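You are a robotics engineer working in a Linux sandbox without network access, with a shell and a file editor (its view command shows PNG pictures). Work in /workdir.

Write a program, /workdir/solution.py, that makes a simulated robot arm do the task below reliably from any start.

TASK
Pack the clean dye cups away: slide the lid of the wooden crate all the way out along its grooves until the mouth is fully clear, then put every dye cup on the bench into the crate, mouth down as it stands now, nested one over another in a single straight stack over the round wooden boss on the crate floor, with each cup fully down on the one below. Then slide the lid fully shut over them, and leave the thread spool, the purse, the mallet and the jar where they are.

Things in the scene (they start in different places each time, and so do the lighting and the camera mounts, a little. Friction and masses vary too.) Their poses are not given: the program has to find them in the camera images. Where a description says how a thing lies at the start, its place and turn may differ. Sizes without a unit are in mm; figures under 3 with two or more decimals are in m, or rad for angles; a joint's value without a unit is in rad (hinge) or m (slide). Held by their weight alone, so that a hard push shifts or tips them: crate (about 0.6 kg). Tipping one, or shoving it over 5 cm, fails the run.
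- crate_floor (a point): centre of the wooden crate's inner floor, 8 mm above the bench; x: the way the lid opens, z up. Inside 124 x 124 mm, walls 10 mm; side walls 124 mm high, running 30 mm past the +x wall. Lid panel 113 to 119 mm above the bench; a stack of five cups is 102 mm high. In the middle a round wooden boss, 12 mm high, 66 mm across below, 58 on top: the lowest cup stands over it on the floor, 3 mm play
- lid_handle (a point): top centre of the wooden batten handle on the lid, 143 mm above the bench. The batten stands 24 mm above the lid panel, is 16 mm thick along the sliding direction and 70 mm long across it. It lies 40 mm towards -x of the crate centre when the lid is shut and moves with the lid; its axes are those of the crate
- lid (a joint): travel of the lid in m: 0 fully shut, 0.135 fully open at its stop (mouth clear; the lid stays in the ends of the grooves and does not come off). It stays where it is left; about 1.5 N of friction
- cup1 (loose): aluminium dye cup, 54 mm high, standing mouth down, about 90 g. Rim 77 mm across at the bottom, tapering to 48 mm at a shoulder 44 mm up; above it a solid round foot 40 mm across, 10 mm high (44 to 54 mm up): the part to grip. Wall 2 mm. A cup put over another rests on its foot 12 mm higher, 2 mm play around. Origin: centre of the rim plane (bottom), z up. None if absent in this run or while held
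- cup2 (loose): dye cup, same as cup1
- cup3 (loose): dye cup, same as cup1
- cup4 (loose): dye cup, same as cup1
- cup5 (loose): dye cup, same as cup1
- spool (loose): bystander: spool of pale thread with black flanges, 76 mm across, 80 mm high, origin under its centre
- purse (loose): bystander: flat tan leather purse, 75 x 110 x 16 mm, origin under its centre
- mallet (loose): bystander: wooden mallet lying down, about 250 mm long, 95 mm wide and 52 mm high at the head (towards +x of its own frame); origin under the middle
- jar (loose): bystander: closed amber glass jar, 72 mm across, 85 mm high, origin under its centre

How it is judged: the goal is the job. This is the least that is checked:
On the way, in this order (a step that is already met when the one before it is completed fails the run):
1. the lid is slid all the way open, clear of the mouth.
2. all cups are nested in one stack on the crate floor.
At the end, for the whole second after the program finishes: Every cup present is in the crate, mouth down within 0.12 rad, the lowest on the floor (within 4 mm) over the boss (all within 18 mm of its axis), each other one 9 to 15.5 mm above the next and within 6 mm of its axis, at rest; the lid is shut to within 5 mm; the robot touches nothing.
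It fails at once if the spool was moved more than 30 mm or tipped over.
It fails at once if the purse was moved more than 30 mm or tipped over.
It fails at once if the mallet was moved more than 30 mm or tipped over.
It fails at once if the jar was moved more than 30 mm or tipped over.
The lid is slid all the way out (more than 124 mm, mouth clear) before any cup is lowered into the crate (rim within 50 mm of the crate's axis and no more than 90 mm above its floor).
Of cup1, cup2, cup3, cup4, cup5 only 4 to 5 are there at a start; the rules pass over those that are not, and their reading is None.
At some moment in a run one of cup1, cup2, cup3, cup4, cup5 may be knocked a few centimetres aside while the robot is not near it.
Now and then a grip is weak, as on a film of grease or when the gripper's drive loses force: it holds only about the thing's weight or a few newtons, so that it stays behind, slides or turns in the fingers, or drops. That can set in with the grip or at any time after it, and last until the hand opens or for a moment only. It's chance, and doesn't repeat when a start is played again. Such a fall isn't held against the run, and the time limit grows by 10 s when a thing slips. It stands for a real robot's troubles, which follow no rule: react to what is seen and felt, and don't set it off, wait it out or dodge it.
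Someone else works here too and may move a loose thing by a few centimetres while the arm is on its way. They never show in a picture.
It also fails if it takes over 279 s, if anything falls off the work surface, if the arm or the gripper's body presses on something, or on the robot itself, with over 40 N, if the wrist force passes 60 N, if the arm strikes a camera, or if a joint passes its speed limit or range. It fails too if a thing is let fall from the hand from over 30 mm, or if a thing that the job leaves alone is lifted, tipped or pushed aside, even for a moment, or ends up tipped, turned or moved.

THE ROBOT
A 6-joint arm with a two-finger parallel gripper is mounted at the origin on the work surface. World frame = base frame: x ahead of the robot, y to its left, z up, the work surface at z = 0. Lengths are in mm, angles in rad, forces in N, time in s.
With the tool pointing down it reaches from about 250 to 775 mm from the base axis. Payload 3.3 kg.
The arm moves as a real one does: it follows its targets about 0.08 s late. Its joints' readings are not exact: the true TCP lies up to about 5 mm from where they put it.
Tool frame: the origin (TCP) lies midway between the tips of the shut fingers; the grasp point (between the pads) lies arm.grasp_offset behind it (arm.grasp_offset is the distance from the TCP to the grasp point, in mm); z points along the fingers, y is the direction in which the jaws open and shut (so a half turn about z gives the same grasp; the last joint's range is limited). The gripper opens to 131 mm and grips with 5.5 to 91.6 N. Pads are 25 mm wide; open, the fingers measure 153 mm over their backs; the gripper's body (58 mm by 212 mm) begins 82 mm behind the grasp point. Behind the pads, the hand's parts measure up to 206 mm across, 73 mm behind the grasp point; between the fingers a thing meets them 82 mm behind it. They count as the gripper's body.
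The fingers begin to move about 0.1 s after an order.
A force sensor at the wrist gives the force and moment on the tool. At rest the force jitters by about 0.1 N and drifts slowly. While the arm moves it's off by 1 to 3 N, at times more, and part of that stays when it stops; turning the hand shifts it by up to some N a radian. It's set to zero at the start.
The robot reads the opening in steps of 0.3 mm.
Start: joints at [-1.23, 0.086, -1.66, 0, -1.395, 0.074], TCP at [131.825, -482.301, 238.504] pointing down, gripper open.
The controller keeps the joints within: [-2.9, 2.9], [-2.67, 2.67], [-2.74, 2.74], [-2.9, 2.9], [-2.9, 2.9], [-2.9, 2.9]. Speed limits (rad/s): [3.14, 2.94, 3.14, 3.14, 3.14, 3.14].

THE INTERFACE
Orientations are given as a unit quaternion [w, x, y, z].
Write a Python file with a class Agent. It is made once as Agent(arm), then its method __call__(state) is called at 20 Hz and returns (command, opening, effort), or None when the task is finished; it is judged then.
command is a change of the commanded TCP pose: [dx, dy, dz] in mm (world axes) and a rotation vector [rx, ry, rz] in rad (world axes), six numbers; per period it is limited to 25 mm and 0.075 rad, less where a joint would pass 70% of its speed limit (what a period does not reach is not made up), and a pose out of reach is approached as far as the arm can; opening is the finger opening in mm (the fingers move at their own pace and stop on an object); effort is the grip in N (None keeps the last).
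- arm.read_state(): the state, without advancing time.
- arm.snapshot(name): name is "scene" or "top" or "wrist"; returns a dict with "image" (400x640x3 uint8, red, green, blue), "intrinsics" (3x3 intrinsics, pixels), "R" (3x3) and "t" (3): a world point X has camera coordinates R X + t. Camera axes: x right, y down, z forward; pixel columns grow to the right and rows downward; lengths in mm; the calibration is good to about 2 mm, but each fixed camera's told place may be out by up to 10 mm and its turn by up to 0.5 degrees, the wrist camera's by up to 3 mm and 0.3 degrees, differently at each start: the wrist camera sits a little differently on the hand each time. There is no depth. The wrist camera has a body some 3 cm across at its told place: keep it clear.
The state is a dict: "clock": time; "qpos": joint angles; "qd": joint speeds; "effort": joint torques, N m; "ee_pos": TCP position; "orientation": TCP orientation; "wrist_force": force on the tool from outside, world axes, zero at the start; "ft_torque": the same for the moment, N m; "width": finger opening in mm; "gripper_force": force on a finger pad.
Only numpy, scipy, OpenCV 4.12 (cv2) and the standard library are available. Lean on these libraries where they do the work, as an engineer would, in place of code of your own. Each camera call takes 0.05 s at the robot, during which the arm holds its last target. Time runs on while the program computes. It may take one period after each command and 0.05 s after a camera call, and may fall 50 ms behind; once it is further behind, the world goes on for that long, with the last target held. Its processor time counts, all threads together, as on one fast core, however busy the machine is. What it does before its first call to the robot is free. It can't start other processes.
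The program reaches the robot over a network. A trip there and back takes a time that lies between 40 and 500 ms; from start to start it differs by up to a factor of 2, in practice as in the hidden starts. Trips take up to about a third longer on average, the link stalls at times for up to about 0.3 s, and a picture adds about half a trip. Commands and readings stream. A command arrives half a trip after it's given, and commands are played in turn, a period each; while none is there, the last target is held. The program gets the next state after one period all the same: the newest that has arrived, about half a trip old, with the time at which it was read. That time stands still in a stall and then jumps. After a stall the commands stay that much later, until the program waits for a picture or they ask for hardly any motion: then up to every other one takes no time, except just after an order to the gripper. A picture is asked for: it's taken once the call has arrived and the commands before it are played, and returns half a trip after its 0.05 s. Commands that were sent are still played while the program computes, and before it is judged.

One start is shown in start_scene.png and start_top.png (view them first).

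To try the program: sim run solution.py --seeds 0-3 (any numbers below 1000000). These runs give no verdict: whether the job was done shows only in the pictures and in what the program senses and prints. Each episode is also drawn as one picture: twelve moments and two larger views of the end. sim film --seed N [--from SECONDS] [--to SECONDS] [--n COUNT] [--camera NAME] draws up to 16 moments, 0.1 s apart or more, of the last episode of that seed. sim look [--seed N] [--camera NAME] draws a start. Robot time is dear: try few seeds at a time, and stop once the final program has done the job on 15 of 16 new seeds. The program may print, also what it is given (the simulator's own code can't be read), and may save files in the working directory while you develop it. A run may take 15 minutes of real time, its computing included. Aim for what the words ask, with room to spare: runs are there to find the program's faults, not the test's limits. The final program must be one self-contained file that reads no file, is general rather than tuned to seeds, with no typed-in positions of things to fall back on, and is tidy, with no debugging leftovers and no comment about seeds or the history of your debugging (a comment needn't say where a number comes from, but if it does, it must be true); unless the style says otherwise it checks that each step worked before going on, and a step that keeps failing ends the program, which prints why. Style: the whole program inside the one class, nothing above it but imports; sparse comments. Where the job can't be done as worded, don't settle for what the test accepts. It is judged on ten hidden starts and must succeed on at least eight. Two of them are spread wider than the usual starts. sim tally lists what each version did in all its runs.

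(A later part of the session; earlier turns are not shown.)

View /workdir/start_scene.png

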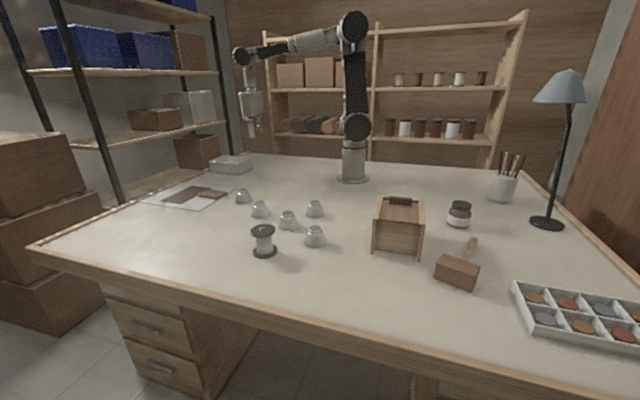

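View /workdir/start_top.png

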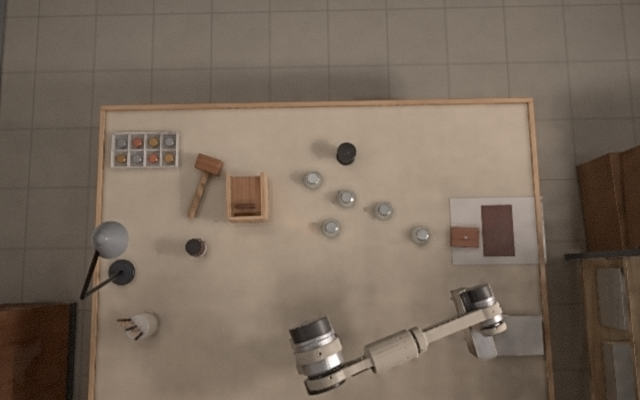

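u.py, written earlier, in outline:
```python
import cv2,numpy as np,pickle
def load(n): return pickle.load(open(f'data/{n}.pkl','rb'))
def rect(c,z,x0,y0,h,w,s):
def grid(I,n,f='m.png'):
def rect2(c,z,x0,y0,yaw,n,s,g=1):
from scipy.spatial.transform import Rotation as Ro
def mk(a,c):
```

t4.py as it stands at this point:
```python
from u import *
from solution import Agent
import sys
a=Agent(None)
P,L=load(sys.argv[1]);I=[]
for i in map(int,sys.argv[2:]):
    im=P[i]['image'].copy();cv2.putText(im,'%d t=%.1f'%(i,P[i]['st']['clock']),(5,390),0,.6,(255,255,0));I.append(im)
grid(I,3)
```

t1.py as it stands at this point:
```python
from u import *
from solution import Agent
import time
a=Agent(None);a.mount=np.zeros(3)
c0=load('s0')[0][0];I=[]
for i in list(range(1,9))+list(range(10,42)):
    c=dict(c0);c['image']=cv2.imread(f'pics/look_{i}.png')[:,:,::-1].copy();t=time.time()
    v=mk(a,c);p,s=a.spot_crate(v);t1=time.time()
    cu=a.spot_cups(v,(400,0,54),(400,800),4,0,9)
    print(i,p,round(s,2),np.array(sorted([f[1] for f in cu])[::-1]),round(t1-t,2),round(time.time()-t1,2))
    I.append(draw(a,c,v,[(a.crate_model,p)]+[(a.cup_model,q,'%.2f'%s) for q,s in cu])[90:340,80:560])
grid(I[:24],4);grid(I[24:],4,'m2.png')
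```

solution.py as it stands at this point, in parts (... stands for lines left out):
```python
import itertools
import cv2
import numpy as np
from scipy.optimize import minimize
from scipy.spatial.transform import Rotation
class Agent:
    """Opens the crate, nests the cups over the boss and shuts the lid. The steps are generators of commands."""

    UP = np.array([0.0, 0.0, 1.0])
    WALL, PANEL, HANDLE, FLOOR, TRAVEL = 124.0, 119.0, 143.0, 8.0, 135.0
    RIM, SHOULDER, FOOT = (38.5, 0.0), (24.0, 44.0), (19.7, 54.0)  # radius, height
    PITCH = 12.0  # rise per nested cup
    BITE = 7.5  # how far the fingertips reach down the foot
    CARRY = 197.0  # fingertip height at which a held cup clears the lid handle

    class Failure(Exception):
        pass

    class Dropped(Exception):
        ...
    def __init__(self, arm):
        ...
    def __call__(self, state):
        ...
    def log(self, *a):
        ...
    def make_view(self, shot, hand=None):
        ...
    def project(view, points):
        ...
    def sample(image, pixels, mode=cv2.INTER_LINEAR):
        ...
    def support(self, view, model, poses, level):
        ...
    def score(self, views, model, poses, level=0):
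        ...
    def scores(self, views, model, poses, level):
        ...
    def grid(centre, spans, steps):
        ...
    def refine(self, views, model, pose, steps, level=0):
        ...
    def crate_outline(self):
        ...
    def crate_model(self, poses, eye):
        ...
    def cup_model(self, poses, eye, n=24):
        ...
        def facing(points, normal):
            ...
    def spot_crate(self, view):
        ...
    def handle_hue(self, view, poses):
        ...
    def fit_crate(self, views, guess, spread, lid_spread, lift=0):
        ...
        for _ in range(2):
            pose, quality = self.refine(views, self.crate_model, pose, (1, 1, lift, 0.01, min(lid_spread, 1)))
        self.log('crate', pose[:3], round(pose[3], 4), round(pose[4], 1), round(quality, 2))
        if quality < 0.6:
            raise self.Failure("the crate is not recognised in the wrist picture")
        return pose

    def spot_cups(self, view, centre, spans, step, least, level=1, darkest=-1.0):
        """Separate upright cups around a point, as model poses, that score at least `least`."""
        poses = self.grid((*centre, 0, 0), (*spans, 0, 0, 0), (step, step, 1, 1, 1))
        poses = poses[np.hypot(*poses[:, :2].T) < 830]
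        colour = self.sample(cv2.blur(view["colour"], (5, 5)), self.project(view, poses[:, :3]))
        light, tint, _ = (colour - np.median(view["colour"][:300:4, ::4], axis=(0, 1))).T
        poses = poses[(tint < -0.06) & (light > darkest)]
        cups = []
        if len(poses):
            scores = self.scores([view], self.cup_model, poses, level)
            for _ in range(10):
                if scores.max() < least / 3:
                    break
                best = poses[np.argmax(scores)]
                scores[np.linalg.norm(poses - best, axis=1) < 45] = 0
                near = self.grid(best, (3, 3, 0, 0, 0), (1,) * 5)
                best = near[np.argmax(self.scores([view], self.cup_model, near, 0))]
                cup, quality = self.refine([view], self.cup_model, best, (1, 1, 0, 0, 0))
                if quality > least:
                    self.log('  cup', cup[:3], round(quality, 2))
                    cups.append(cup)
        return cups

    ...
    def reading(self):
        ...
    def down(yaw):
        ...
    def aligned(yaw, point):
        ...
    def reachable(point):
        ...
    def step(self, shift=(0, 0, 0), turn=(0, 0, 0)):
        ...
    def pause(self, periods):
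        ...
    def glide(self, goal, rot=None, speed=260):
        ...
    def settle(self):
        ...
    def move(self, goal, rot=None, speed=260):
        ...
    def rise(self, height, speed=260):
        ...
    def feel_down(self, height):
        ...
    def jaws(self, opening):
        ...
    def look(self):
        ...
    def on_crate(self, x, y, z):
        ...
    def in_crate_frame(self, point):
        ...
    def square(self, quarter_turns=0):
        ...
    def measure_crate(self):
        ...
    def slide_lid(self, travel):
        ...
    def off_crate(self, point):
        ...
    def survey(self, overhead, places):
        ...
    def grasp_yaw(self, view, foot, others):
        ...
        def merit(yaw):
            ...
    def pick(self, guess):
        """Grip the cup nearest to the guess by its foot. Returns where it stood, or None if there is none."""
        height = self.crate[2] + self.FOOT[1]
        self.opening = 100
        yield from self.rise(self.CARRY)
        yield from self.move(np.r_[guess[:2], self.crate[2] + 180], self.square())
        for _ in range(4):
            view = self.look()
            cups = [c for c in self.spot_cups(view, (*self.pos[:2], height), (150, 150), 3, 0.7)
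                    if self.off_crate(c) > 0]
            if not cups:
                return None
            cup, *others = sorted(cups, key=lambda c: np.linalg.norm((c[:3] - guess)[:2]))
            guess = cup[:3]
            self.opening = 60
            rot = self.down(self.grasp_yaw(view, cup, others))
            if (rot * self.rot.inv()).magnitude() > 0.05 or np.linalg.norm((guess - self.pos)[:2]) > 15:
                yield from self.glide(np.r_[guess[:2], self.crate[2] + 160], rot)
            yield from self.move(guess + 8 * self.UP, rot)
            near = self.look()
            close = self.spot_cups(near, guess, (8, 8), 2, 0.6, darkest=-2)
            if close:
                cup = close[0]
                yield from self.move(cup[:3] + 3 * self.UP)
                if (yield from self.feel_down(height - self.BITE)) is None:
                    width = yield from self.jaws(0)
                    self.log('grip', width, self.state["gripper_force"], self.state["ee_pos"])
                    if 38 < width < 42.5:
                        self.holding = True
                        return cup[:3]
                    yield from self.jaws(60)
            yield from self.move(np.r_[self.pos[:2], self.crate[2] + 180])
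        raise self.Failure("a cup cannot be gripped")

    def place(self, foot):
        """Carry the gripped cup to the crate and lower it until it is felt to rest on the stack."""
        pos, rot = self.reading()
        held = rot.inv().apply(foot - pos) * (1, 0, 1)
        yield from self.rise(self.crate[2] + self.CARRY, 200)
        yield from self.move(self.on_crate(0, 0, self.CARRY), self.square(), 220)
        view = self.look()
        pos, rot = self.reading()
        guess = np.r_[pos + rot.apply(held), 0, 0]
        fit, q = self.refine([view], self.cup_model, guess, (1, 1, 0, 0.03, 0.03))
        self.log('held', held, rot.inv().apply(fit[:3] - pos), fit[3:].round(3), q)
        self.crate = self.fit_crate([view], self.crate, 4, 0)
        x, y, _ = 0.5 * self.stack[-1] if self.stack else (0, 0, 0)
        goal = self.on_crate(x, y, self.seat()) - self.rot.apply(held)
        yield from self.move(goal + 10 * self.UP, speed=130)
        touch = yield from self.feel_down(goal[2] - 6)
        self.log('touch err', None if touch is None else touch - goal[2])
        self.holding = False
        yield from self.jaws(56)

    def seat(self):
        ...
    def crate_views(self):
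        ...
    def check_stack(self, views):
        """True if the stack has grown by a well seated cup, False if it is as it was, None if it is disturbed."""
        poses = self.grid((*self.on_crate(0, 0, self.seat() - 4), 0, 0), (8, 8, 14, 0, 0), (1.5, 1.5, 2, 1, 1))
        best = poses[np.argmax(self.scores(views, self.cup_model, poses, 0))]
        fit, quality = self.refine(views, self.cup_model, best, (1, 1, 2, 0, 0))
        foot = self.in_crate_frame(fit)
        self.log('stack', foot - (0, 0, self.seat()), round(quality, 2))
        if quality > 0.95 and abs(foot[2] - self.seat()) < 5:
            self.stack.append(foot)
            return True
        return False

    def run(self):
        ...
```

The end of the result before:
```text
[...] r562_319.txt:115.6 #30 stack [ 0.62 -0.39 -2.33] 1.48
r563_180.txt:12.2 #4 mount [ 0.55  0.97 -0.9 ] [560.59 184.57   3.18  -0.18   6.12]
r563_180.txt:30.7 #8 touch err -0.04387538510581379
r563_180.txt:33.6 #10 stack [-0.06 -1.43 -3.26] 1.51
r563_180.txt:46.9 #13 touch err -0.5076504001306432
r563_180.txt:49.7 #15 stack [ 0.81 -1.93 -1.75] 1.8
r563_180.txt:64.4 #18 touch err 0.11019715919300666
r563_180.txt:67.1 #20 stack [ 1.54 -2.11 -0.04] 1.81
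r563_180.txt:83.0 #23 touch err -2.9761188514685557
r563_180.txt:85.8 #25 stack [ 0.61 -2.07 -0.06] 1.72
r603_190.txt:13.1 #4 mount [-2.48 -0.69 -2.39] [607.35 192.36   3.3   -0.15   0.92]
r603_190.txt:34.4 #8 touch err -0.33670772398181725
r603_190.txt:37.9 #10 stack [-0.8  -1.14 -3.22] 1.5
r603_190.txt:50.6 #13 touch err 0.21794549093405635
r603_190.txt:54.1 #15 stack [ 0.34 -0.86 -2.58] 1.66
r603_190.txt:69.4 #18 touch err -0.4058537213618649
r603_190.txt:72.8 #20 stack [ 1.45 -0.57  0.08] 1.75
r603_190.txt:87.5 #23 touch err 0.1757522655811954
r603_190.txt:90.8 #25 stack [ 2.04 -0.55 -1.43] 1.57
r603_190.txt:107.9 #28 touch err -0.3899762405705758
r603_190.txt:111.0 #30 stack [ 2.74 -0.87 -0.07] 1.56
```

```bash
cd /workdir; grep -h -B4 "touch err 3" data/r*.txt; python3 -c "
from u import *
I=[]
for n,t0,t1 in (('r433_173',75.8,77.8),('r524_216',86.3,87.6)):
  P,L=load(n);I+=[P[i]['image'] for i in (22,23,25)]
  for s in L:
    if t0<s['clock']<t1: print(round(s['clock'],2),s['cmd'],s['ee_pos'],s['wrist_force'],s['width'],round(s['gripper_force'],1))
grid(I,3)
"
cat > t10.py <<'E'
from u import *
from solution import Agent
import glob
a=Agent(None);a.log=lambda *x:0;R=[]
for f in glob.glob('data/r*.pkl'):
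    P,L=pickle.load(open(f,'rb'))
    for i,c in enumerate(P):
        p=c['st']['ee_pos']
        if c['name']=='wrist' and p[1]<60:
            a.mount=c['mount'];v=mk(a,c);m=np.median(v['colour'][:300:4,::4],axis=(0,1))
            for q in a.spot_cups(v,(*p[:2],57),(200,300),4,.55,darkest=-3):
                pts=a.cup_model(q[None],v['eye'])[0][0]
                foot=(pts[:24]*.6+q[:3]*.4);cone=(pts[24:48]+pts[48:])/2
                e,w,fr=a.support(v,a.cup_model,q,0)
                R.append([q[0]>750,p[2],a.score([v],a.cup_model,q)[0],(fr*w).sum()/w.sum(),*[np.median(a.sample(v['colour'],a.project(v,x))[:,0])-m[0] for x in (foot,cone)],*[(e*w)[0,k:k+24].sum()/w[0,k:k+24].sum() for k in (0,24,48)]])
R=np.array(R);print(R[R[:,0]==1][np.argsort(-R[R[:,0]==1][:,2])][:14]);C=R[(R[:,0]==0)&(R[:,3]>.9)];print(len(C));print(np.percentile(C,[0,1,5,50],axis=0))
E
python3 t10.py
```

View /workdir/m.png

```text
71.2 #22 grip 39.19799999999999 20.0003203353117 [ 416.89 -139.39   49.61]
75.0 #23 held [ 0.11 -0.   -7.33] [-0.48 -0.36 -7.33] [-0.01 -0.02] 0.858248069767621
75.0 #23 crate [441.96 176.44   2.94] -0.2536 134.7 1.31
77.2 #23 contact 97.13 [-0.42 -3.47 19.2 ] -1.0
77.4 #23 touch err 3.521736812863338
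--
80.1 #22 grip 39.19799999999999 20.00058352947235 [ 568.35 -203.93   49.81]
84.7 #23 held [ 0.14 -0.   -7.32] [ 0.75 -0.76 -7.32] [-0.02  0.02] 1.1273538677300476
84.7 #23 crate [524.86 221.84   3.13] 0.1056 134.9 1.35
87.1 #23 contact 97.72 [ 3.7  -0.31 15.45] -0.8
87.3 #23 touch err 3.905420019603781
75.84 [441.88 176.11 128.58] [441.85 176.22 144.23] [ 3.24 -1.3  -1.2 ] 38.641999999999996 20.0
75.89 [441.87 176.08 123.41] [441.77 176.18 138.29] [ 3.06 -1.22 -0.41] 38.641999999999996 20.0
75.94 [441.87 176.06 118.66] [441.71 176.15 132.56] [ 2.08 -1.86 -0.41] 38.641999999999996 20.0
75.99 [441.86 176.04 114.41] [441.65 176.12 127.11] [ 1.98 -1.35 -0.86] 38.641999999999996 20.0
76.04 [441.85 176.02 110.74] [441.59 176.1  122.02] [ 2.58 -2.77 -0.85] 38.641999999999996 20.0
76.09 [441.85 176.   107.75] [441.56 176.08 117.4 ] [ 3.34 -1.08 -0.72] 38.641999999999996 20.0
76.14 [441.84 175.99 105.5 ] [441.52 176.06 113.3 ] [ 3.59 -1.53 -1.77] 38.641999999999996 20.0
76.19 [441.84 175.98 104.1 ] [441.5  176.05 109.83] [ 3.29 -1.14 -1.98] 38.641999999999996 20.0
76.24 [441.84 175.98 103.61] [441.47 176.04 107.05] [ 3.31 -1.73 -2.08] 38.641999999999996 20.0
76.29 [441.84 175.98 103.61] [441.45 176.03 105.06] [ 3.07 -2.04 -1.48] 38.641999999999996 20.0
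76.34 [441.84 175.98 103.61] [441.44 176.02 103.93] [ 3.23 -1.37 -1.02] 38.641999999999996 20.0
76.39 [441.84 175.98 103.61] [441.49 176.05 103.63] [ 3.06 -1.36 -0.99] 38.641999999999996 20.0
76.44 [441.84 175.98 102.91] [441.53 176.07 103.64] [ 3.02 -1.45 -0.66] 38.641999999999996 20.0
76.49 [441.84 175.98 102.21] [441.53 176.07 103.65] [ 2.9  -1.39 -0.8 ] 38.641999999999996 20.0
76.54 [441.84 175.98 101.51] [441.66 176.13 103.65] [ 2.76 -1.28 -0.56] 38.641999999999996 20.0
76.59 [441.84 175.98 100.81] [442.11 176.36 103.61] [ 2.87 -1.6  -0.37] 38.641999999999996 20.0
76.64 [441.84 175.98 100.61] [442.34 176.47 103.24] [ 2.85 -1.34 -0.77] 38.641999999999996 20.0
76.69 [441.84 175.98 100.24] [442.3  176.33 102.52] [ 3.19 -1.46 -0.59] 38.641999999999996 20.0
76.74 [441.84 175.98  99.54] [442.11 176.11 101.74] [ 2.79 -1.25 -1.12] 38.641999999999996 20.0
76.79 [441.84 175.98  98.84] [441.94 175.91 101.14] [ 2.82 -1.09 -0.99] 38.641999999999996 20.0
76.84 [441.84 175.98  98.14] [441.94 175.84 100.62] [ 2.4  -1.33 -0.97] 38.641999999999996 20.0
76.89 [441.84 175.98  97.62] [442.03 175.82 100.  ] [ 3.01 -1.48 -0.48] 38.641999999999996 20.0
76.94 [441.84 175.98  97.  ] [442.05 175.8   99.27] [ 2.86 -1.   -0.66] 38.641999999999996 20.0
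76.99 [441.84 175.98  96.3 ] [441.98 175.74  98.53] [ 3.02 -1.25 -1.04] 38.641999999999996 20.0
77.04 [441.84 175.98  95.6 ] [441.93 175.7   97.87] [ 3.22 -1.   -0.17] 38.641999999999996 20.0
77.09 [441.84 175.98  94.9 ] [442.07 175.74  97.37] [ 3.06 -1.96  7.15] 38.641999999999996 20.0
77.14 [441.84 175.98  94.9 ] [442.22 175.77  97.2 ] [ 1.14 -2.78 15.01] 38.641999999999996 20.0
77.19 [441.84 175.98  94.9 ] [442.33 175.8   97.13] [-0.42 -3.47 19.2 ] 38.641999999999996 20.0
77.24 [441.84 175.98  95.37] [442.38 175.8   97.1 ] [-0.89 -3.77 20.41] 38.641999999999996 20.0
77.29 [441.84 175.98  96.41] [442.39 175.8   97.1 ] [-0.83 -3.59 20.61] 38.641999999999996 20.0
77.34 [441.84 175.98  97.46] [442.39 175.8   97.1 ] [-0.91 -3.66 20.59] 38.641999999999996 20.0
77.39 [441.84 175.98  97.93] [442.39 175.8   97.1 ] [-0.9  -3.71 20.59] 38.641999999999996 20.0
77.44 [441.84 175.98  97.93] [442.39 175.8   97.1 ] [-0.85 -3.65 20.61] 38.641999999999996 20.0
77.49 [441.84 175.98  97.93] [442.39 175.8   97.1 ] [-0.93 -3.71 20.55] 38.641999999999996 20.0
77.54 [441.84 175.98  97.93] [442.39 175.8   97.1 ] [-0.97 -3.64 20.56] 38.641999999999996 20.0
77.59 [441.84 175.98  97.93] [442.24 175.78  96.87] [ 1.05 -2.16 -2.56] 41.422 0.0
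77.64 [441.84 175.98  97.93] [442.31 175.8   96.92] [ 2.76 -1.48 -0.37] 49.483999999999995 0.0
77.69 [441.84 175.98  97.93] [442.33 175.81  96.95] [ 2.85 -1.15  0.19] 53.653999999999996 0.0
77.74 [441.84 175.98  97.93] [442.33 175.81  96.95] [ 2.94 -1.29  0.31] 55.321999999999996 0.0
77.79 [441.84 175.98  98.89] [442.32 175.81  96.94] [ 3.   -1.26  0.31] 55.599999999999994 0.0
86.33 [524.65 221.11 101.01] [524.55 221.21 103.83] [ 6.52  0.36 -1.23] 38.641999999999996 20.0
86.38 [524.65 221.11 100.83] [524.97 221.42 103.79] [ 6.96  0.33 -1.14] 38.641999999999996 20.0
86.43 [524.65 221.11 100.79] [525.15 221.51 103.43] [ 6.91  0.33 -1.03] 38.641999999999996 20.0
86.48 [524.65 221.11 100.43] [525.07 221.47 102.72] [ 6.83  0.36 -0.84] 38.641999999999996 20.0
86.53 [524.65 221.11  99.73] [524.84 221.36 101.97] [ 6.72  0.55 -0.92] 38.641999999999996 20.0
86.58 [524.65 221.11  99.03] [524.62 221.24 101.47] [ 6.53  0.66 -0.97] 38.641999999999996 20.0
86.63 [524.65 221.11  98.47] [524.58 221.23 101.17] [ 6.54  0.48 -0.94] 38.641999999999996 20.0
86.68 [524.65 221.11  98.17] [524.69 221.28 100.79] [ 6.9   0.81 -0.69] 38.641999999999996 20.0
86.73 [524.65 221.11  97.79] [524.77 221.32 100.18] [ 7.01  0.85 -0.61] 38.641999999999996 20.0
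86.78 [524.65 221.11  97.18] [524.7  221.29  99.45] [ 6.55  0.94 -0.92] 38.641999999999996 20.0
86.83 [524.65 221.11  96.48] [524.57 221.22  98.8 ] [ 6.67  0.34 -0.75] 38.641999999999996 20.0
86.88 [524.65 221.11  95.8 ] [524.5  221.18  98.33] [ 6.54  0.5  -0.69] 38.641999999999996 20.0
86.93 [524.65 221.11  95.33] [524.56 221.21  97.96] [5.77 0.64 4.05] 38.641999999999996 20.0
86.98 [524.65 221.11  94.96] [524.7  221.27  97.84] [ 4.6  -0.35  9.55] 38.641999999999996 20.0
87.03 [524.65 221.11  94.96] [524.89 221.3   97.77] [ 3.89 -0.27 12.63] 38.641999999999996 20.0
87.08 [524.65 221.11  94.96] [525.18 221.36  97.72] [ 3.7  -0.31 15.45] 38.641999999999996 20.0
87.13 [524.65 221.11  95.51] [525.38 221.41  97.68] [ 3.35 -0.29 17.16] 38.641999999999996 20.0
87.18 [524.65 221.11  96.74] [525.46 221.43  97.68] [ 3.25 -0.36 17.34] 38.641999999999996 20.0
87.23 [524.65 221.11  97.96] [525.48 221.43  97.67] [ 3.11 -0.29 17.39] 38.641999999999996 20.0
87.28 [524.65 221.11  98.52] [525.48 221.43  97.67] [ 3.09 -0.32 17.34] 38.641999999999996 20.0
87.33 [524.65 221.11  98.52] [525.48 221.43  97.67] [ 3.05 -0.26 17.4 ] 38.641999999999996 20.0
87.38 [524.65 221.11  98.52] [525.48 221.43  97.68] [ 3.17 -0.22 17.32] 38.641999999999996 20.0
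87.43 [524.65 221.11  98.52] [525.48 221.43  97.68] [ 3.08 -0.33 17.37] 38.641999999999996 20.0
87.48 [524.65 221.11  98.52] [525.48 221.43  97.67] [ 3.07 -0.32 17.38] 38.641999999999996 20.0
87.53 [524.65 221.11  98.52] [525.39 221.4   97.47] [ 5.64  0.51 -0.96] 42.534 0.0
87.58 [524.65 221.11  98.52] [525.4  221.41  97.49] [ 6.33  0.24 -0.47] 50.318 0.0
[[  1.   183.49   1.12   1.    -1.21  -1.23   0.51   0.29   2.55]
 [  1.   184.8    0.93   1.    -1.1   -1.07   0.17   0.9    2.07]
 [  1.    64.67   0.92   1.    -1.41  -1.37   0.28   0.68   2.05]
 [  1.   183.6    0.86   1.    -1.08  -1.11   0.07   0.35   2.36]
 [  1.   350.32   0.67   1.    -0.82  -0.87   0.33   0.41   1.16]
 [  1.    64.85   0.63   1.    -1.07  -1.09  -0.03   0.13   1.96]
 [  1.   183.3    0.62   1.    -0.88  -0.89   0.46   0.41   0.9 ]
 [  1.   183.56   0.58   1.    -1.1   -1.16   0.09  -0.     1.55]
 [  1.    64.44   0.56   1.    -0.85  -0.89   0.12  -0.01   1.48]
 [  1.   350.46   0.56   1.    -0.96  -0.97   0.51   0.2    0.83]
 [  1.   350.46   0.55   1.    -0.91  -0.88   0.89   0.63   0.15]]
203
[[  0.    64.16   0.79   0.9   -0.66  -0.53   0.95   0.1    0.05]
 [  0.    64.23   1.07   0.91  -0.58  -0.35   1.13   1.02   0.61]
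 [  0.    64.4    1.16   0.95  -0.54  -0.29   1.28   1.15   0.66]
 [  0.   183.61   1.35   1.    -0.12  -0.14   1.55   1.58   0.99]]
```

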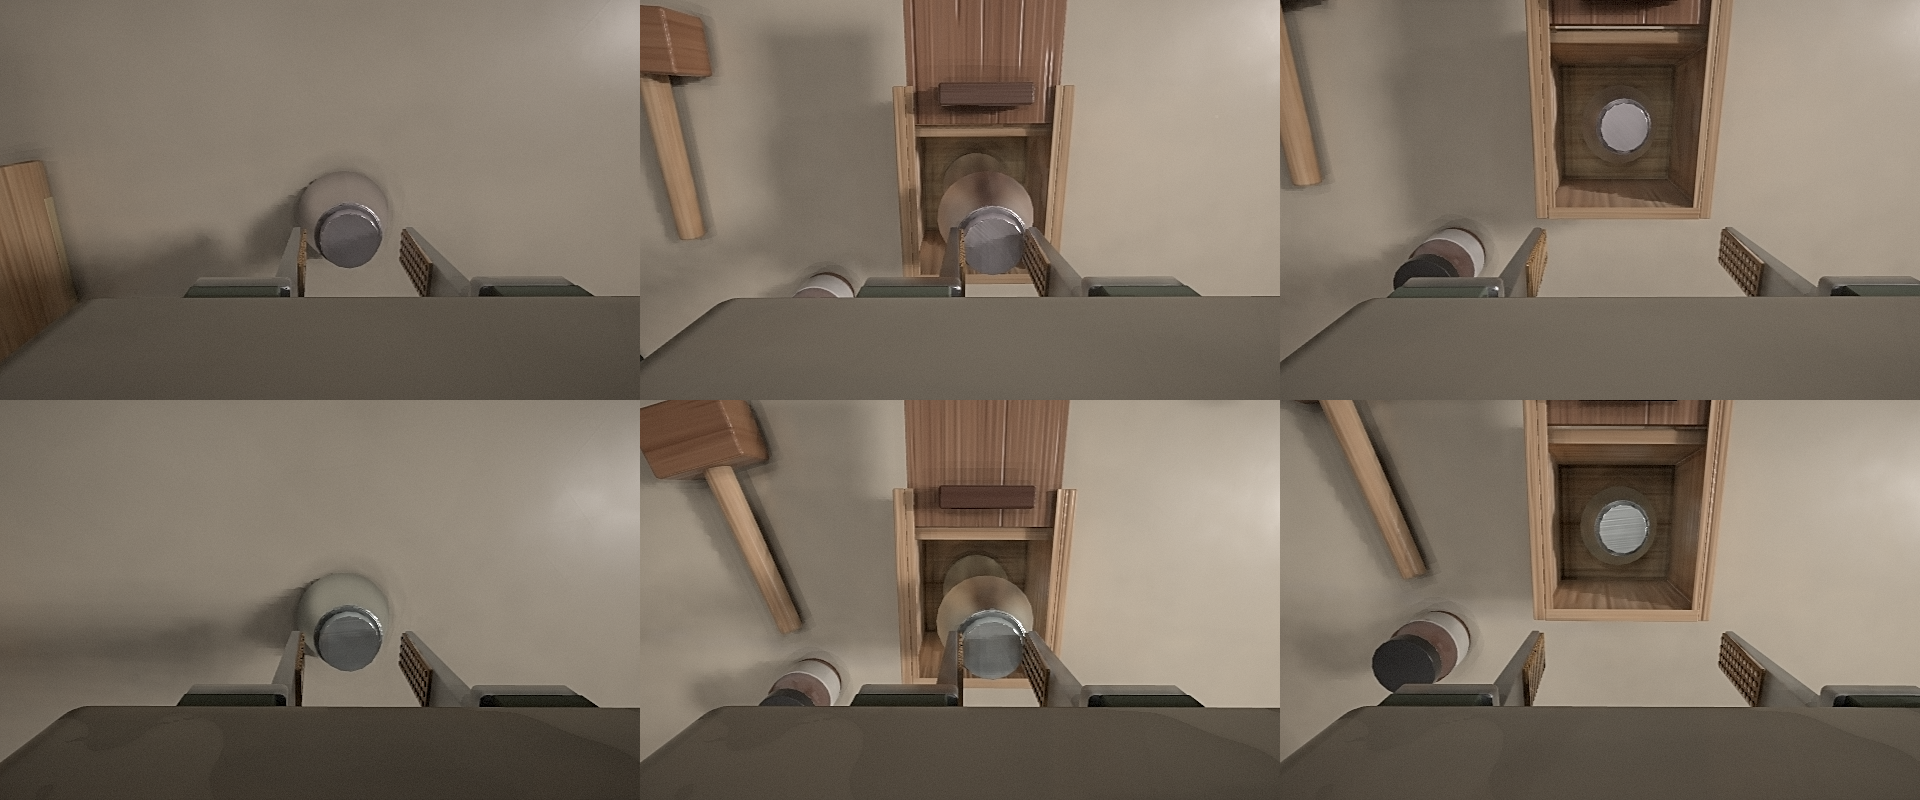

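```bash
cd /workdir; python3 - <<'E'
s=open('solution.py').read()
def rep(a,b):
    global s
    assert s.count(a)==1,(a,s.count(a)); s=s.replace(a,b)
rep('darkest=-1.0','darkest=-0.9')
rep(', darkest=-2)',')')
rep('''                if quality > least:
                    self.log('  cup', cup[:3], round(quality, 2))
''','''                foot_edge = self.support(view, self.cup_model, cup, 0)[0][0, :24].mean()
                if min(quality, foot_edge) > least:
                    self.log('  cup', cup[:3], round(quality, 2), round(foot_edge, 2))
''')
rep('''        x, y, _ = 0.5 * self.stack[-1] if self.stack else (0, 0, 0)
        goal = self.on_crate(x, y, self.seat())''','''        goal = self.on_crate(0, 0, self.seat())''')
rep('abs(foot[2] - self.seat()) < 5','abs(foot[2] + 2 - self.seat()) < 6')
rep('BITE = 7.5','BITE = 8.7')
open('solution.py','w').write(s)
E
cat > t1.py <<'E'
from u import *
from solution import Agent
a=Agent(None)
c0=load('s0')[0][0]
for i in list(range(1,9))+list(range(10,42)):
    c=dict(c0);c['image']=cv2.imread(f'pics/look_{i}.png')[:,:,::-1].copy()
    v=mk(a,c);p,s=a.spot_crate(v);S=[];a.log=lambda *x:S.append(f'{x[2]:.2f}/{x[3]:.2f}'+('*' if x[1][0]>750 or x[1][0]<330 or x[1][1]>60 else ''))
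    a.spot_cups(v,(510,0,54),(310,620),4,.7,0,-.5);print(i,p,round(s,2),*S)
E
python3 t1.py
cat > drop.txt <<'E'
_B = Agent
class Agent(_B):
    plan = [170, 95, 12]
    def step(s, *a, **k):
        if s.holding and s.plan and s.pos[2] > 190 and np.linalg.norm((s.pos - s.crate[:3])[:2]) < s.plan[0] - 15:
            s.plan = s.plan[1:]; s.opening = 46; s.log('LETGO', s.pos); s.cnt = 0
        if s.holding and s.opening == 46:
            s.cnt += 1
            if s.cnt > 4: s.opening = 0
        yield from super().step(*a, **k)
E
rm data/r*.txt; cat solution.py wrap.txt drop.txt > dev.py; sim run dev.py --seeds 10; cat data/r*.txt
```

```text
1 [629.96 130.62   0.    -0.29  14.82] 1.69 1.08/1.48 1.04/1.30 1.00/1.04 1.04/1.26 1.01/1.32
2 [445.17 299.99   0.     0.18   3.78] 1.44 1.42/1.66 1.29/1.37 1.18/1.34 1.12/1.12 0.79/1.20*
3 [607.06 287.56   0.    -0.28   9.07] 1.61 1.20/1.56 1.16/1.35 1.04/0.93 1.01/0.99 1.01/1.10
4 [592.79 297.66   0.    -0.05   3.32] 1.55 1.32/1.57 1.16/1.23 1.16/1.27 1.13/1.30 1.07/1.14
5 [444.66 155.72   0.    -0.27   9.53] 1.6 1.27/1.60 1.12/1.35 1.09/1.19 1.07/1.27 1.01/1.05 0.85/1.06*
6 [614.8  187.31   0.    -0.16   4.25] 1.32 1.16/1.25 1.11/1.02 1.08/1.01 1.02/1.03 0.98/1.00 0.79/0.88*
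7 [525.24 315.4    0.    -0.13  18.86] 1.55 1.18/1.59 1.11/1.43 1.10/1.26 1.09/1.42
8 [569.86 157.01   0.    -0.21   4.92] 1.61 1.41/1.86 1.23/1.53 1.14/1.13 1.15/1.26
10 [536.46 225.34   0.     0.05  14.74] 1.77 1.20/1.59 1.06/1.22 1.09/1.17 1.03/1.15 1.01/1.00
11 [492.36 266.84   0.     0.09  16.37] 1.54 1.19/0.80* 1.09/1.11 1.02/1.05 1.02/1.05 0.99/0.93 0.97/0.81
12 [583.64 207.73   0.    -0.25   8.82] 1.46 1.26/1.71 1.15/1.30 1.10/1.16 1.02/1.05 0.83/0.97*
13 [474.76 126.81   0.    -0.29   0.47] 1.46 1.28/1.77 1.13/1.27 1.09/1.18 1.13/1.14 1.06/1.10
14 [428.72 201.8    0.    -0.23   7.27] 1.42 1.28/1.70 0.93/1.19 0.90/1.01 0.86/0.90 0.81/0.75 0.73/0.86*
15 [521.91 365.44   0.    -0.16   4.35] 1.18 1.14/1.43 1.11/1.19 1.08/1.18 1.42/0.94* 0.99/0.96
16 [637.35 191.89   0.     0.1    5.98] 1.55 1.36/1.60 1.28/1.46 1.22/1.18 1.09/1.07 1.10/1.26
17 [524.83 184.     0.    -0.3   10.47] 1.31 1.49/1.97 1.47/1.90 1.19/1.30 1.13/1.43
18 [530.44 324.58   0.    -0.12  12.73] 1.23 1.26/1.42 1.26/1.40 1.18/1.20 1.23/1.32 1.09/1.10
19 [575.41 235.4    0.    -0.15   4.18] 1.45 1.49/2.00 1.45/1.96 1.28/1.60 1.20/1.37 1.17/1.20
20 [592.16 261.49   0.    -0.28  18.24] 1.3 1.50/1.77 1.15/1.35 1.11/1.11 1.02/0.95 1.08/0.74*
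21 [547.32 185.53   0.    -0.29   2.84] 1.45 1.52/2.07 1.37/1.82 1.31/1.62 1.22/1.54
22 [484.99 358.39   0.    -0.04   5.7 ] 1.48 1.23/1.72 1.20/1.48 1.19/1.41 1.09/1.16
23 [446.38 226.56   0.    -0.24  10.11] 1.47 1.57/2.09 1.19/1.30 1.23/1.48 1.14/1.24
24 [544.24 271.49   0.     0.03   8.67] 1.62 1.23/1.48 1.24/1.46 1.21/1.50 1.08/1.18
25 [669.63 151.02   0.    -0.28  12.74] 1.58 1.43/2.03 1.34/1.83 1.29/1.73 1.23/1.53 1.23/1.51 0.78/0.96*
26 [566.12 160.01   0.    -0.08   9.41] 1.64 1.37/1.87 1.17/1.48 1.11/1.31 1.14/1.45 1.07/1.18
27 [505.44 171.26   0.    -0.1   -0.8 ] 1.3 1.48/0.96* 1.12/1.11 1.00/1.02 1.02/1.03 0.95/1.03 0.88/0.89 0.70/0.91*
28 [642.64 185.86   0.     0.01   7.72] 1.48 1.22/1.51 1.18/1.55 1.12/1.23 1.08/1.07 1.06/1.11 0.71/0.87*
29 [611.16 179.47   0.    -0.16  20.85] 1.6 1.13/1.37 1.10/1.25 1.07/1.14 1.03/1.09
30 [624.68 174.19   0.    -0.3    1.47] 1.54 1.18/1.57 1.11/1.45 1.08/1.26 1.04/1.21 1.05/1.34
31 [427.47 212.28   0.    -0.16   0.91] 1.52 1.32/1.85 1.22/1.54 1.17/1.30 1.02/1.23
32 [546.26 213.86   0.     0.01  13.02] 1.47 1.21/1.30 1.15/1.27 1.09/1.15 1.10/1.09 0.73/0.86*
33 [550.26 297.14   0.    -0.1   10.4 ] 1.67 1.38/1.74 1.24/1.56 1.21/1.57 1.07/1.08 1.02/1.06 0.82/1.00*
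34 [562.55 162.79   0.    -0.13  11.72] 1.59 1.30/1.76 1.32/1.78 1.23/1.62 1.11/1.41
35 [569.2  275.51   0.    -0.2   11.86] 1.46 1.59/2.25 1.62/2.14 1.49/1.97 1.27/1.50
36 [590.61 357.86   0.    -0.01   6.21] 1.45 1.28/1.90 1.14/1.55 1.12/1.43 1.00/1.15
37 [460.99 161.9    0.     0.17   0.83] 1.23 1.10/1.21 1.07/1.24 1.06/1.27 1.03/1.05
38 [552.29 344.9    0.    -0.12  12.81] 1.48 1.31/1.63 1.27/1.56 1.20/1.29 1.14/1.29 0.84/1.06*
39 [549.6  110.47   0.     0.06   6.2 ] 1.65 1.29/1.65 1.29/1.53 1.16/1.42 1.17/1.55
40 [585.01 146.55   0.    -0.01  18.16] 1.41 1.62/1.14* 1.01/0.96 0.98/0.96 0.97/1.13 0.92/1.02
41 [554.13 270.46   0.    -0.16   8.75] 1.57 1.61/2.24 1.41/1.81 1.23/1.44 1.10/1.17
seed 10: ran (93.15 s, 2.15 s of it while the program computed)
  peaks (forces smoothed over 0.04 s; joint_speed as a share of its limit): {'wrist_N': 20.78, 'joint_speed': 0.4}; upsets: ['cup2 knocked at 14.0 s']
  printed:
    r551_212
    Stopped: only 3 cups could be packed
seed 10 drawn, picture: /workdir/pics/film_18_10.png
1 run
0.0 #0   cup [ 436.37 -412.5    54.  ] 1.3 1.73
0.0 #0   cup [ 567.11 -235.77   54.  ] 1.15 1.29
0.0 #0   cup [613.05 -34.73  54.  ] 1.09 1.12
0.0 #0   cup [464.   -92.98  54.  ] 0.98 0.99
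0.0 #0   cup [ 193.23 -598.13   54.  ] 0.78 0.91
4.0 #1   cup [615.85 -33.62  54.  ] 1.4 1.64
4.0 #1   cup [ 571.86 -236.93   54.  ] 1.41 1.6
4.0 #1   cup [465.76 -94.46  54.  ] 1.43 1.56
4.0 #1   cup [ 442.24 -415.58   54.  ] 1.32 1.5
7.0 #2 crate [552.37 211.66  -0.17] -0.2158 9.8 1.95
8.1 #3 crate [552.4  211.81  -0.3 ] -0.2148 9.8 2.04
10.5 #4 crate [551.34 208.45   0.24] -0.2138 9.8 1.89
12.1 #4 contact 146.24 [ 1.59 -3.29  9.9 ] -0.0
12.3 #4 mount [ 1.59  1.91 -3.27] [553.55 209.6    3.24  -0.21   9.82]
20.6 #5 crate [553.4  209.23   3.24] -0.2203 135.0 1.53
22.6 #6   cup [664.36 -43.03  57.24] 1.4 1.54
24.6 #7   cup [663.59 -44.32  57.24] 1.44 1.62
26.9 #7 grip 39.19799999999999 20.000093579292297 [663.49 -44.64  48.74]
29.1 #7 LETGO [614.84  67.86 200.24]
29.4 #7 LETGO [581.97 143.5  200.24]
29.6 #7 DROP [584.15 137.7  201.23]
31.2 #8 crate [553.39 209.56   3.24] -0.2169 135.0 1.28
32.4 #9 crate [553.47 210.46   3.24] -0.2202 135.0 1.23
32.4 #9 stack [-2.7   5.6  -7.11] 0.71
32.4 #10   cup [ 436.25 -412.12   54.  ] 1.31 1.76
32.4 #10   cup [ 567.5  -235.77   54.  ] 1.16 1.33
32.4 #10   cup [463.95 -91.93  54.  ] 1.0 1.09
36.5 #11   cup [465.87 -95.09  57.24] 1.6 1.75
36.5 #11   cup [ 573.16 -237.84   57.24] 1.4 1.52
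36.5 #11   cup [ 442.47 -418.59   57.24] 1.38 1.5
38.5 #12   cup [ 573.63 -237.08   57.24] 1.37 1.59
38.5 #12   cup [469.16 -95.17  57.24] 1.39 1.86
39.9 #13   cup [468.57 -95.14  57.24] 1.4 1.73
42.2 #13 grip 39.19799999999999 20.000090897083282 [468.47 -95.35  48.79]
46.1 #14 held [ 0.05 -0.   -8.46] [-0.    1.31 -8.46] [0.02 0.01] 1.1921464102974417
46.1 #14 crate [553.42 209.55   3.24] -0.222 135.0 1.3
49.2 #14 contact 56.89 [-2.8  -4.46 13.69] -0.9
49.4 #14 touch err 0.10047495115557581
51.4 #15 crate [553.52 209.46   3.24] -0.2189 135.0 1.3
52.5 #16 crate [553.42 210.4    3.24] -0.2105 135.0 1.21
52.5 #16 stack [-0.27 -0.25 -3.91] 1.54
56.2 #17   cup [ 573.42 -238.28   57.24] 1.46 1.88
57.5 #18   cup [ 573.16 -238.58   57.24] 1.47 1.8
59.8 #18 grip 39.19799999999999 20.00007390975952 [ 573.07 -238.75   48.74]
64.5 #19 held [ 0.06 -0.   -8.51] [-0.19 -0.28 -8.51] [-0.01 -0.01] 1.0131292394812312
64.5 #19 crate [553.84 209.49   3.24] -0.2184 135.0 1.32
67.6 #19 contact 68.46 [-1.92 -2.22 11.71] -1.0
67.8 #19 touch err -0.27441744041630045
69.7 #20 crate [554.06 209.24   3.24] -0.2173 135.0 1.22
70.9 #21 crate [553.13 210.43   3.24] -0.2113 135.0 1.2
70.9 #21 stack [ 1.22 -0.32 -0.18] 1.57
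75.5 #22   cup [ 441.61 -417.96   57.24] 1.54 1.93
76.9 #23   cup [ 441.22 -418.43   57.24] 1.54 1.8
79.1 #23 grip 39.19799999999999 20.00087410211563 [ 441.21 -418.53   48.74]
85.1 #24 held [-0.   -0.   -8.51] [-0.7  -0.31 -8.51] [-0.01 -0.02] 1.0830954913252102
85.1 #24 crate [553.71 209.39   3.24] -0.2146 135.0 1.3
88.0 #24 contact 80.53 [-1.91 -2.78 11.4 ] -1.3
88.2 #24 touch err -0.206702479404413
90.1 #25 crate [553.93 209.25   3.24] -0.2176 135.0 1.32
91.3 #26 crate [553.22 210.38   3.24] -0.2167 135.0 1.23
91.3 #26 stack [1.47 0.05 1.09] 1.68
91.3 #27   cup [557.22 216.35  54.  ] 1.08 1.7
```

```bash
cd /workdir; python3 t4.py r551_212 8 9 10 11 12 27; sim film --seed 10 --from 29 --to 30.6 --n 16 --camera top
```

View /workdir/m.png

```text
picture: /workdir/pics/part_0_10.png
```

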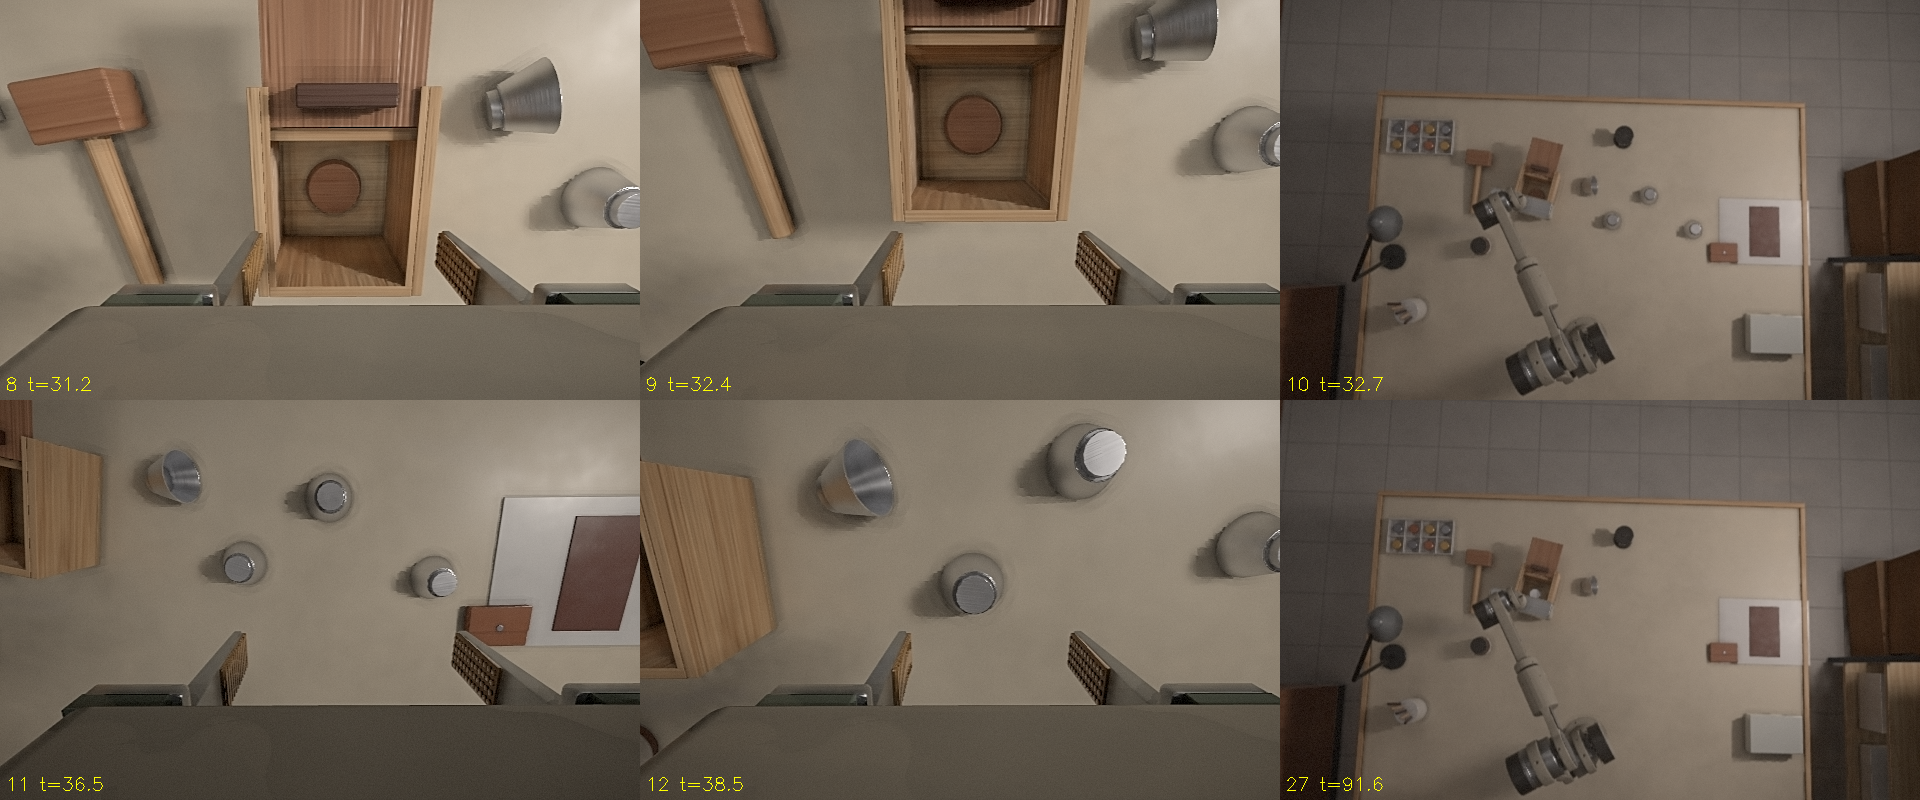

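```bash
cd /workdir; cat > drop.txt <<'E'
_B = Agent
class Agent(_B):
    plan = PLAN
    cnt = 0
    def step(s, *a, **k):
        if s.holding and s.plan and s.pos[2] > 190 and s.opening == 0 and s.cnt == 0 and len(s.stack) >= s.plan[0][0] and np.linalg.norm((s.pos - s.crate[:3])[:2]) < s.plan[0][1]:
            s.plan = s.plan[1:]; s.opening = 46; s.log('LETGO', s.in_crate_frame(s.pos))
        if s.holding and s.opening == 46:
            s.cnt += 1
            if s.cnt > 4: s.opening = 0
        if not s.holding: s.cnt = 0
        yield from super().step(*a, **k)
E
cat > stop.txt <<'E'
    def check_stack(s, v):
        r = super().check_stack(v)
        if not s.plan: raise s.Failure('sample taken')
        return r
E
rm data/r*.txt
t(){ (cat solution.py wrap.txt; sed "s/PLAN/$2/" drop.txt; cat stop.txt) > dev$1.py; sim run dev$1.py --seeds $1; }
t 11 "[(0,400),(0,50)]"; t 12 "[(1,400),(1,55)]"; t 13 "[(2,70)]"; grep -E "LETGO|DROP|stack" data/r*.txt
```

```text
seed 11: ran (44.39 s, 1.49 s of it while the program computed)
  peaks (forces smoothed over 0.04 s; joint_speed as a share of its limit): {'wrist_N': 17.19, 'joint_speed': 0.41}; upsets: ['cup4 knocked at 20.1 s']
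  printed:
    r455_149
    Stopped: sample taken
seed 11 drawn, picture: /workdir/pics/film_19_11.png
1 run
seed 12: ran (65.08 s, 1.62 s of it while the program computed)
  peaks (forces smoothed over 0.04 s; joint_speed as a share of its limit): {'wrist_N': 26.8, 'joint_speed': 0.41}; upsets: ['cup2 knocked at 13.1 s']
  printed:
    r433_209
    Stopped: sample taken
seed 12 drawn, picture: /workdir/pics/film_20_12.png
1 run
seed 13: ran (78.63 s, 1.6 s of it while the program computed)
  peaks (forces smoothed over 0.04 s; joint_speed as a share of its limit): {'wrist_N': 18.81, 'joint_speed': 0.41}; upsets: ['cup1 knocked at 41.9 s', 'cup1 was moved 32 mm at 65.1 s']
  printed:
    r525_387
    Stopped: sample taken
seed 13 drawn, picture: /workdir/pics/film_21_13.png
1 run
data/r433_209.txt:42.3 #11 stack [ 0.45 -1.55 -6.21] 1.76
data/r433_209.txt:49.4 #13 LETGO [ 170.17 -209.27  190.48]
data/r433_209.txt:49.9 #13 DROP [544.01 -32.33 201.72]
data/r433_209.txt:60.9 #17 LETGO [ 33.25 -40.44 197.  ]
data/r433_209.txt:61.4 #17 DROP [424.81 195.16 200.61]
data/r433_209.txt:63.6 #19 stack [  0.85  -1.56 -14.16] 1.01
data/r455_149.txt:26.6 #7 LETGO [ 139.17 -224.53  190.48]
data/r455_149.txt:27.1 #7 DROP [545.75 -96.74 201.87]
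data/r455_149.txt:40.5 #12 LETGO [ 23.79 -38.25 197.  ]
data/r455_149.txt:41.0 #12 DROP [475.38 145.91 201.01]
data/r455_149.txt:42.9 #14 stack [-9.76  5.4   6.51] 0.66
data/r525_387.txt:42.3 #11 stack [ 1.15 -1.01 -3.13] 1.59
data/r525_387.txt:61.2 #16 stack [-0.41 -0.24 -3.28] 1.79
data/r525_387.txt:74.4 #18 LETGO [ 17.38 -65.36 197.  ]
data/r525_387.txt:74.9 #18 DROP [518.44 356.4  200.74]
data/r525_387.txt:77.1 #20 stack [ 0.7  1.3 -8.4] 0.56
```

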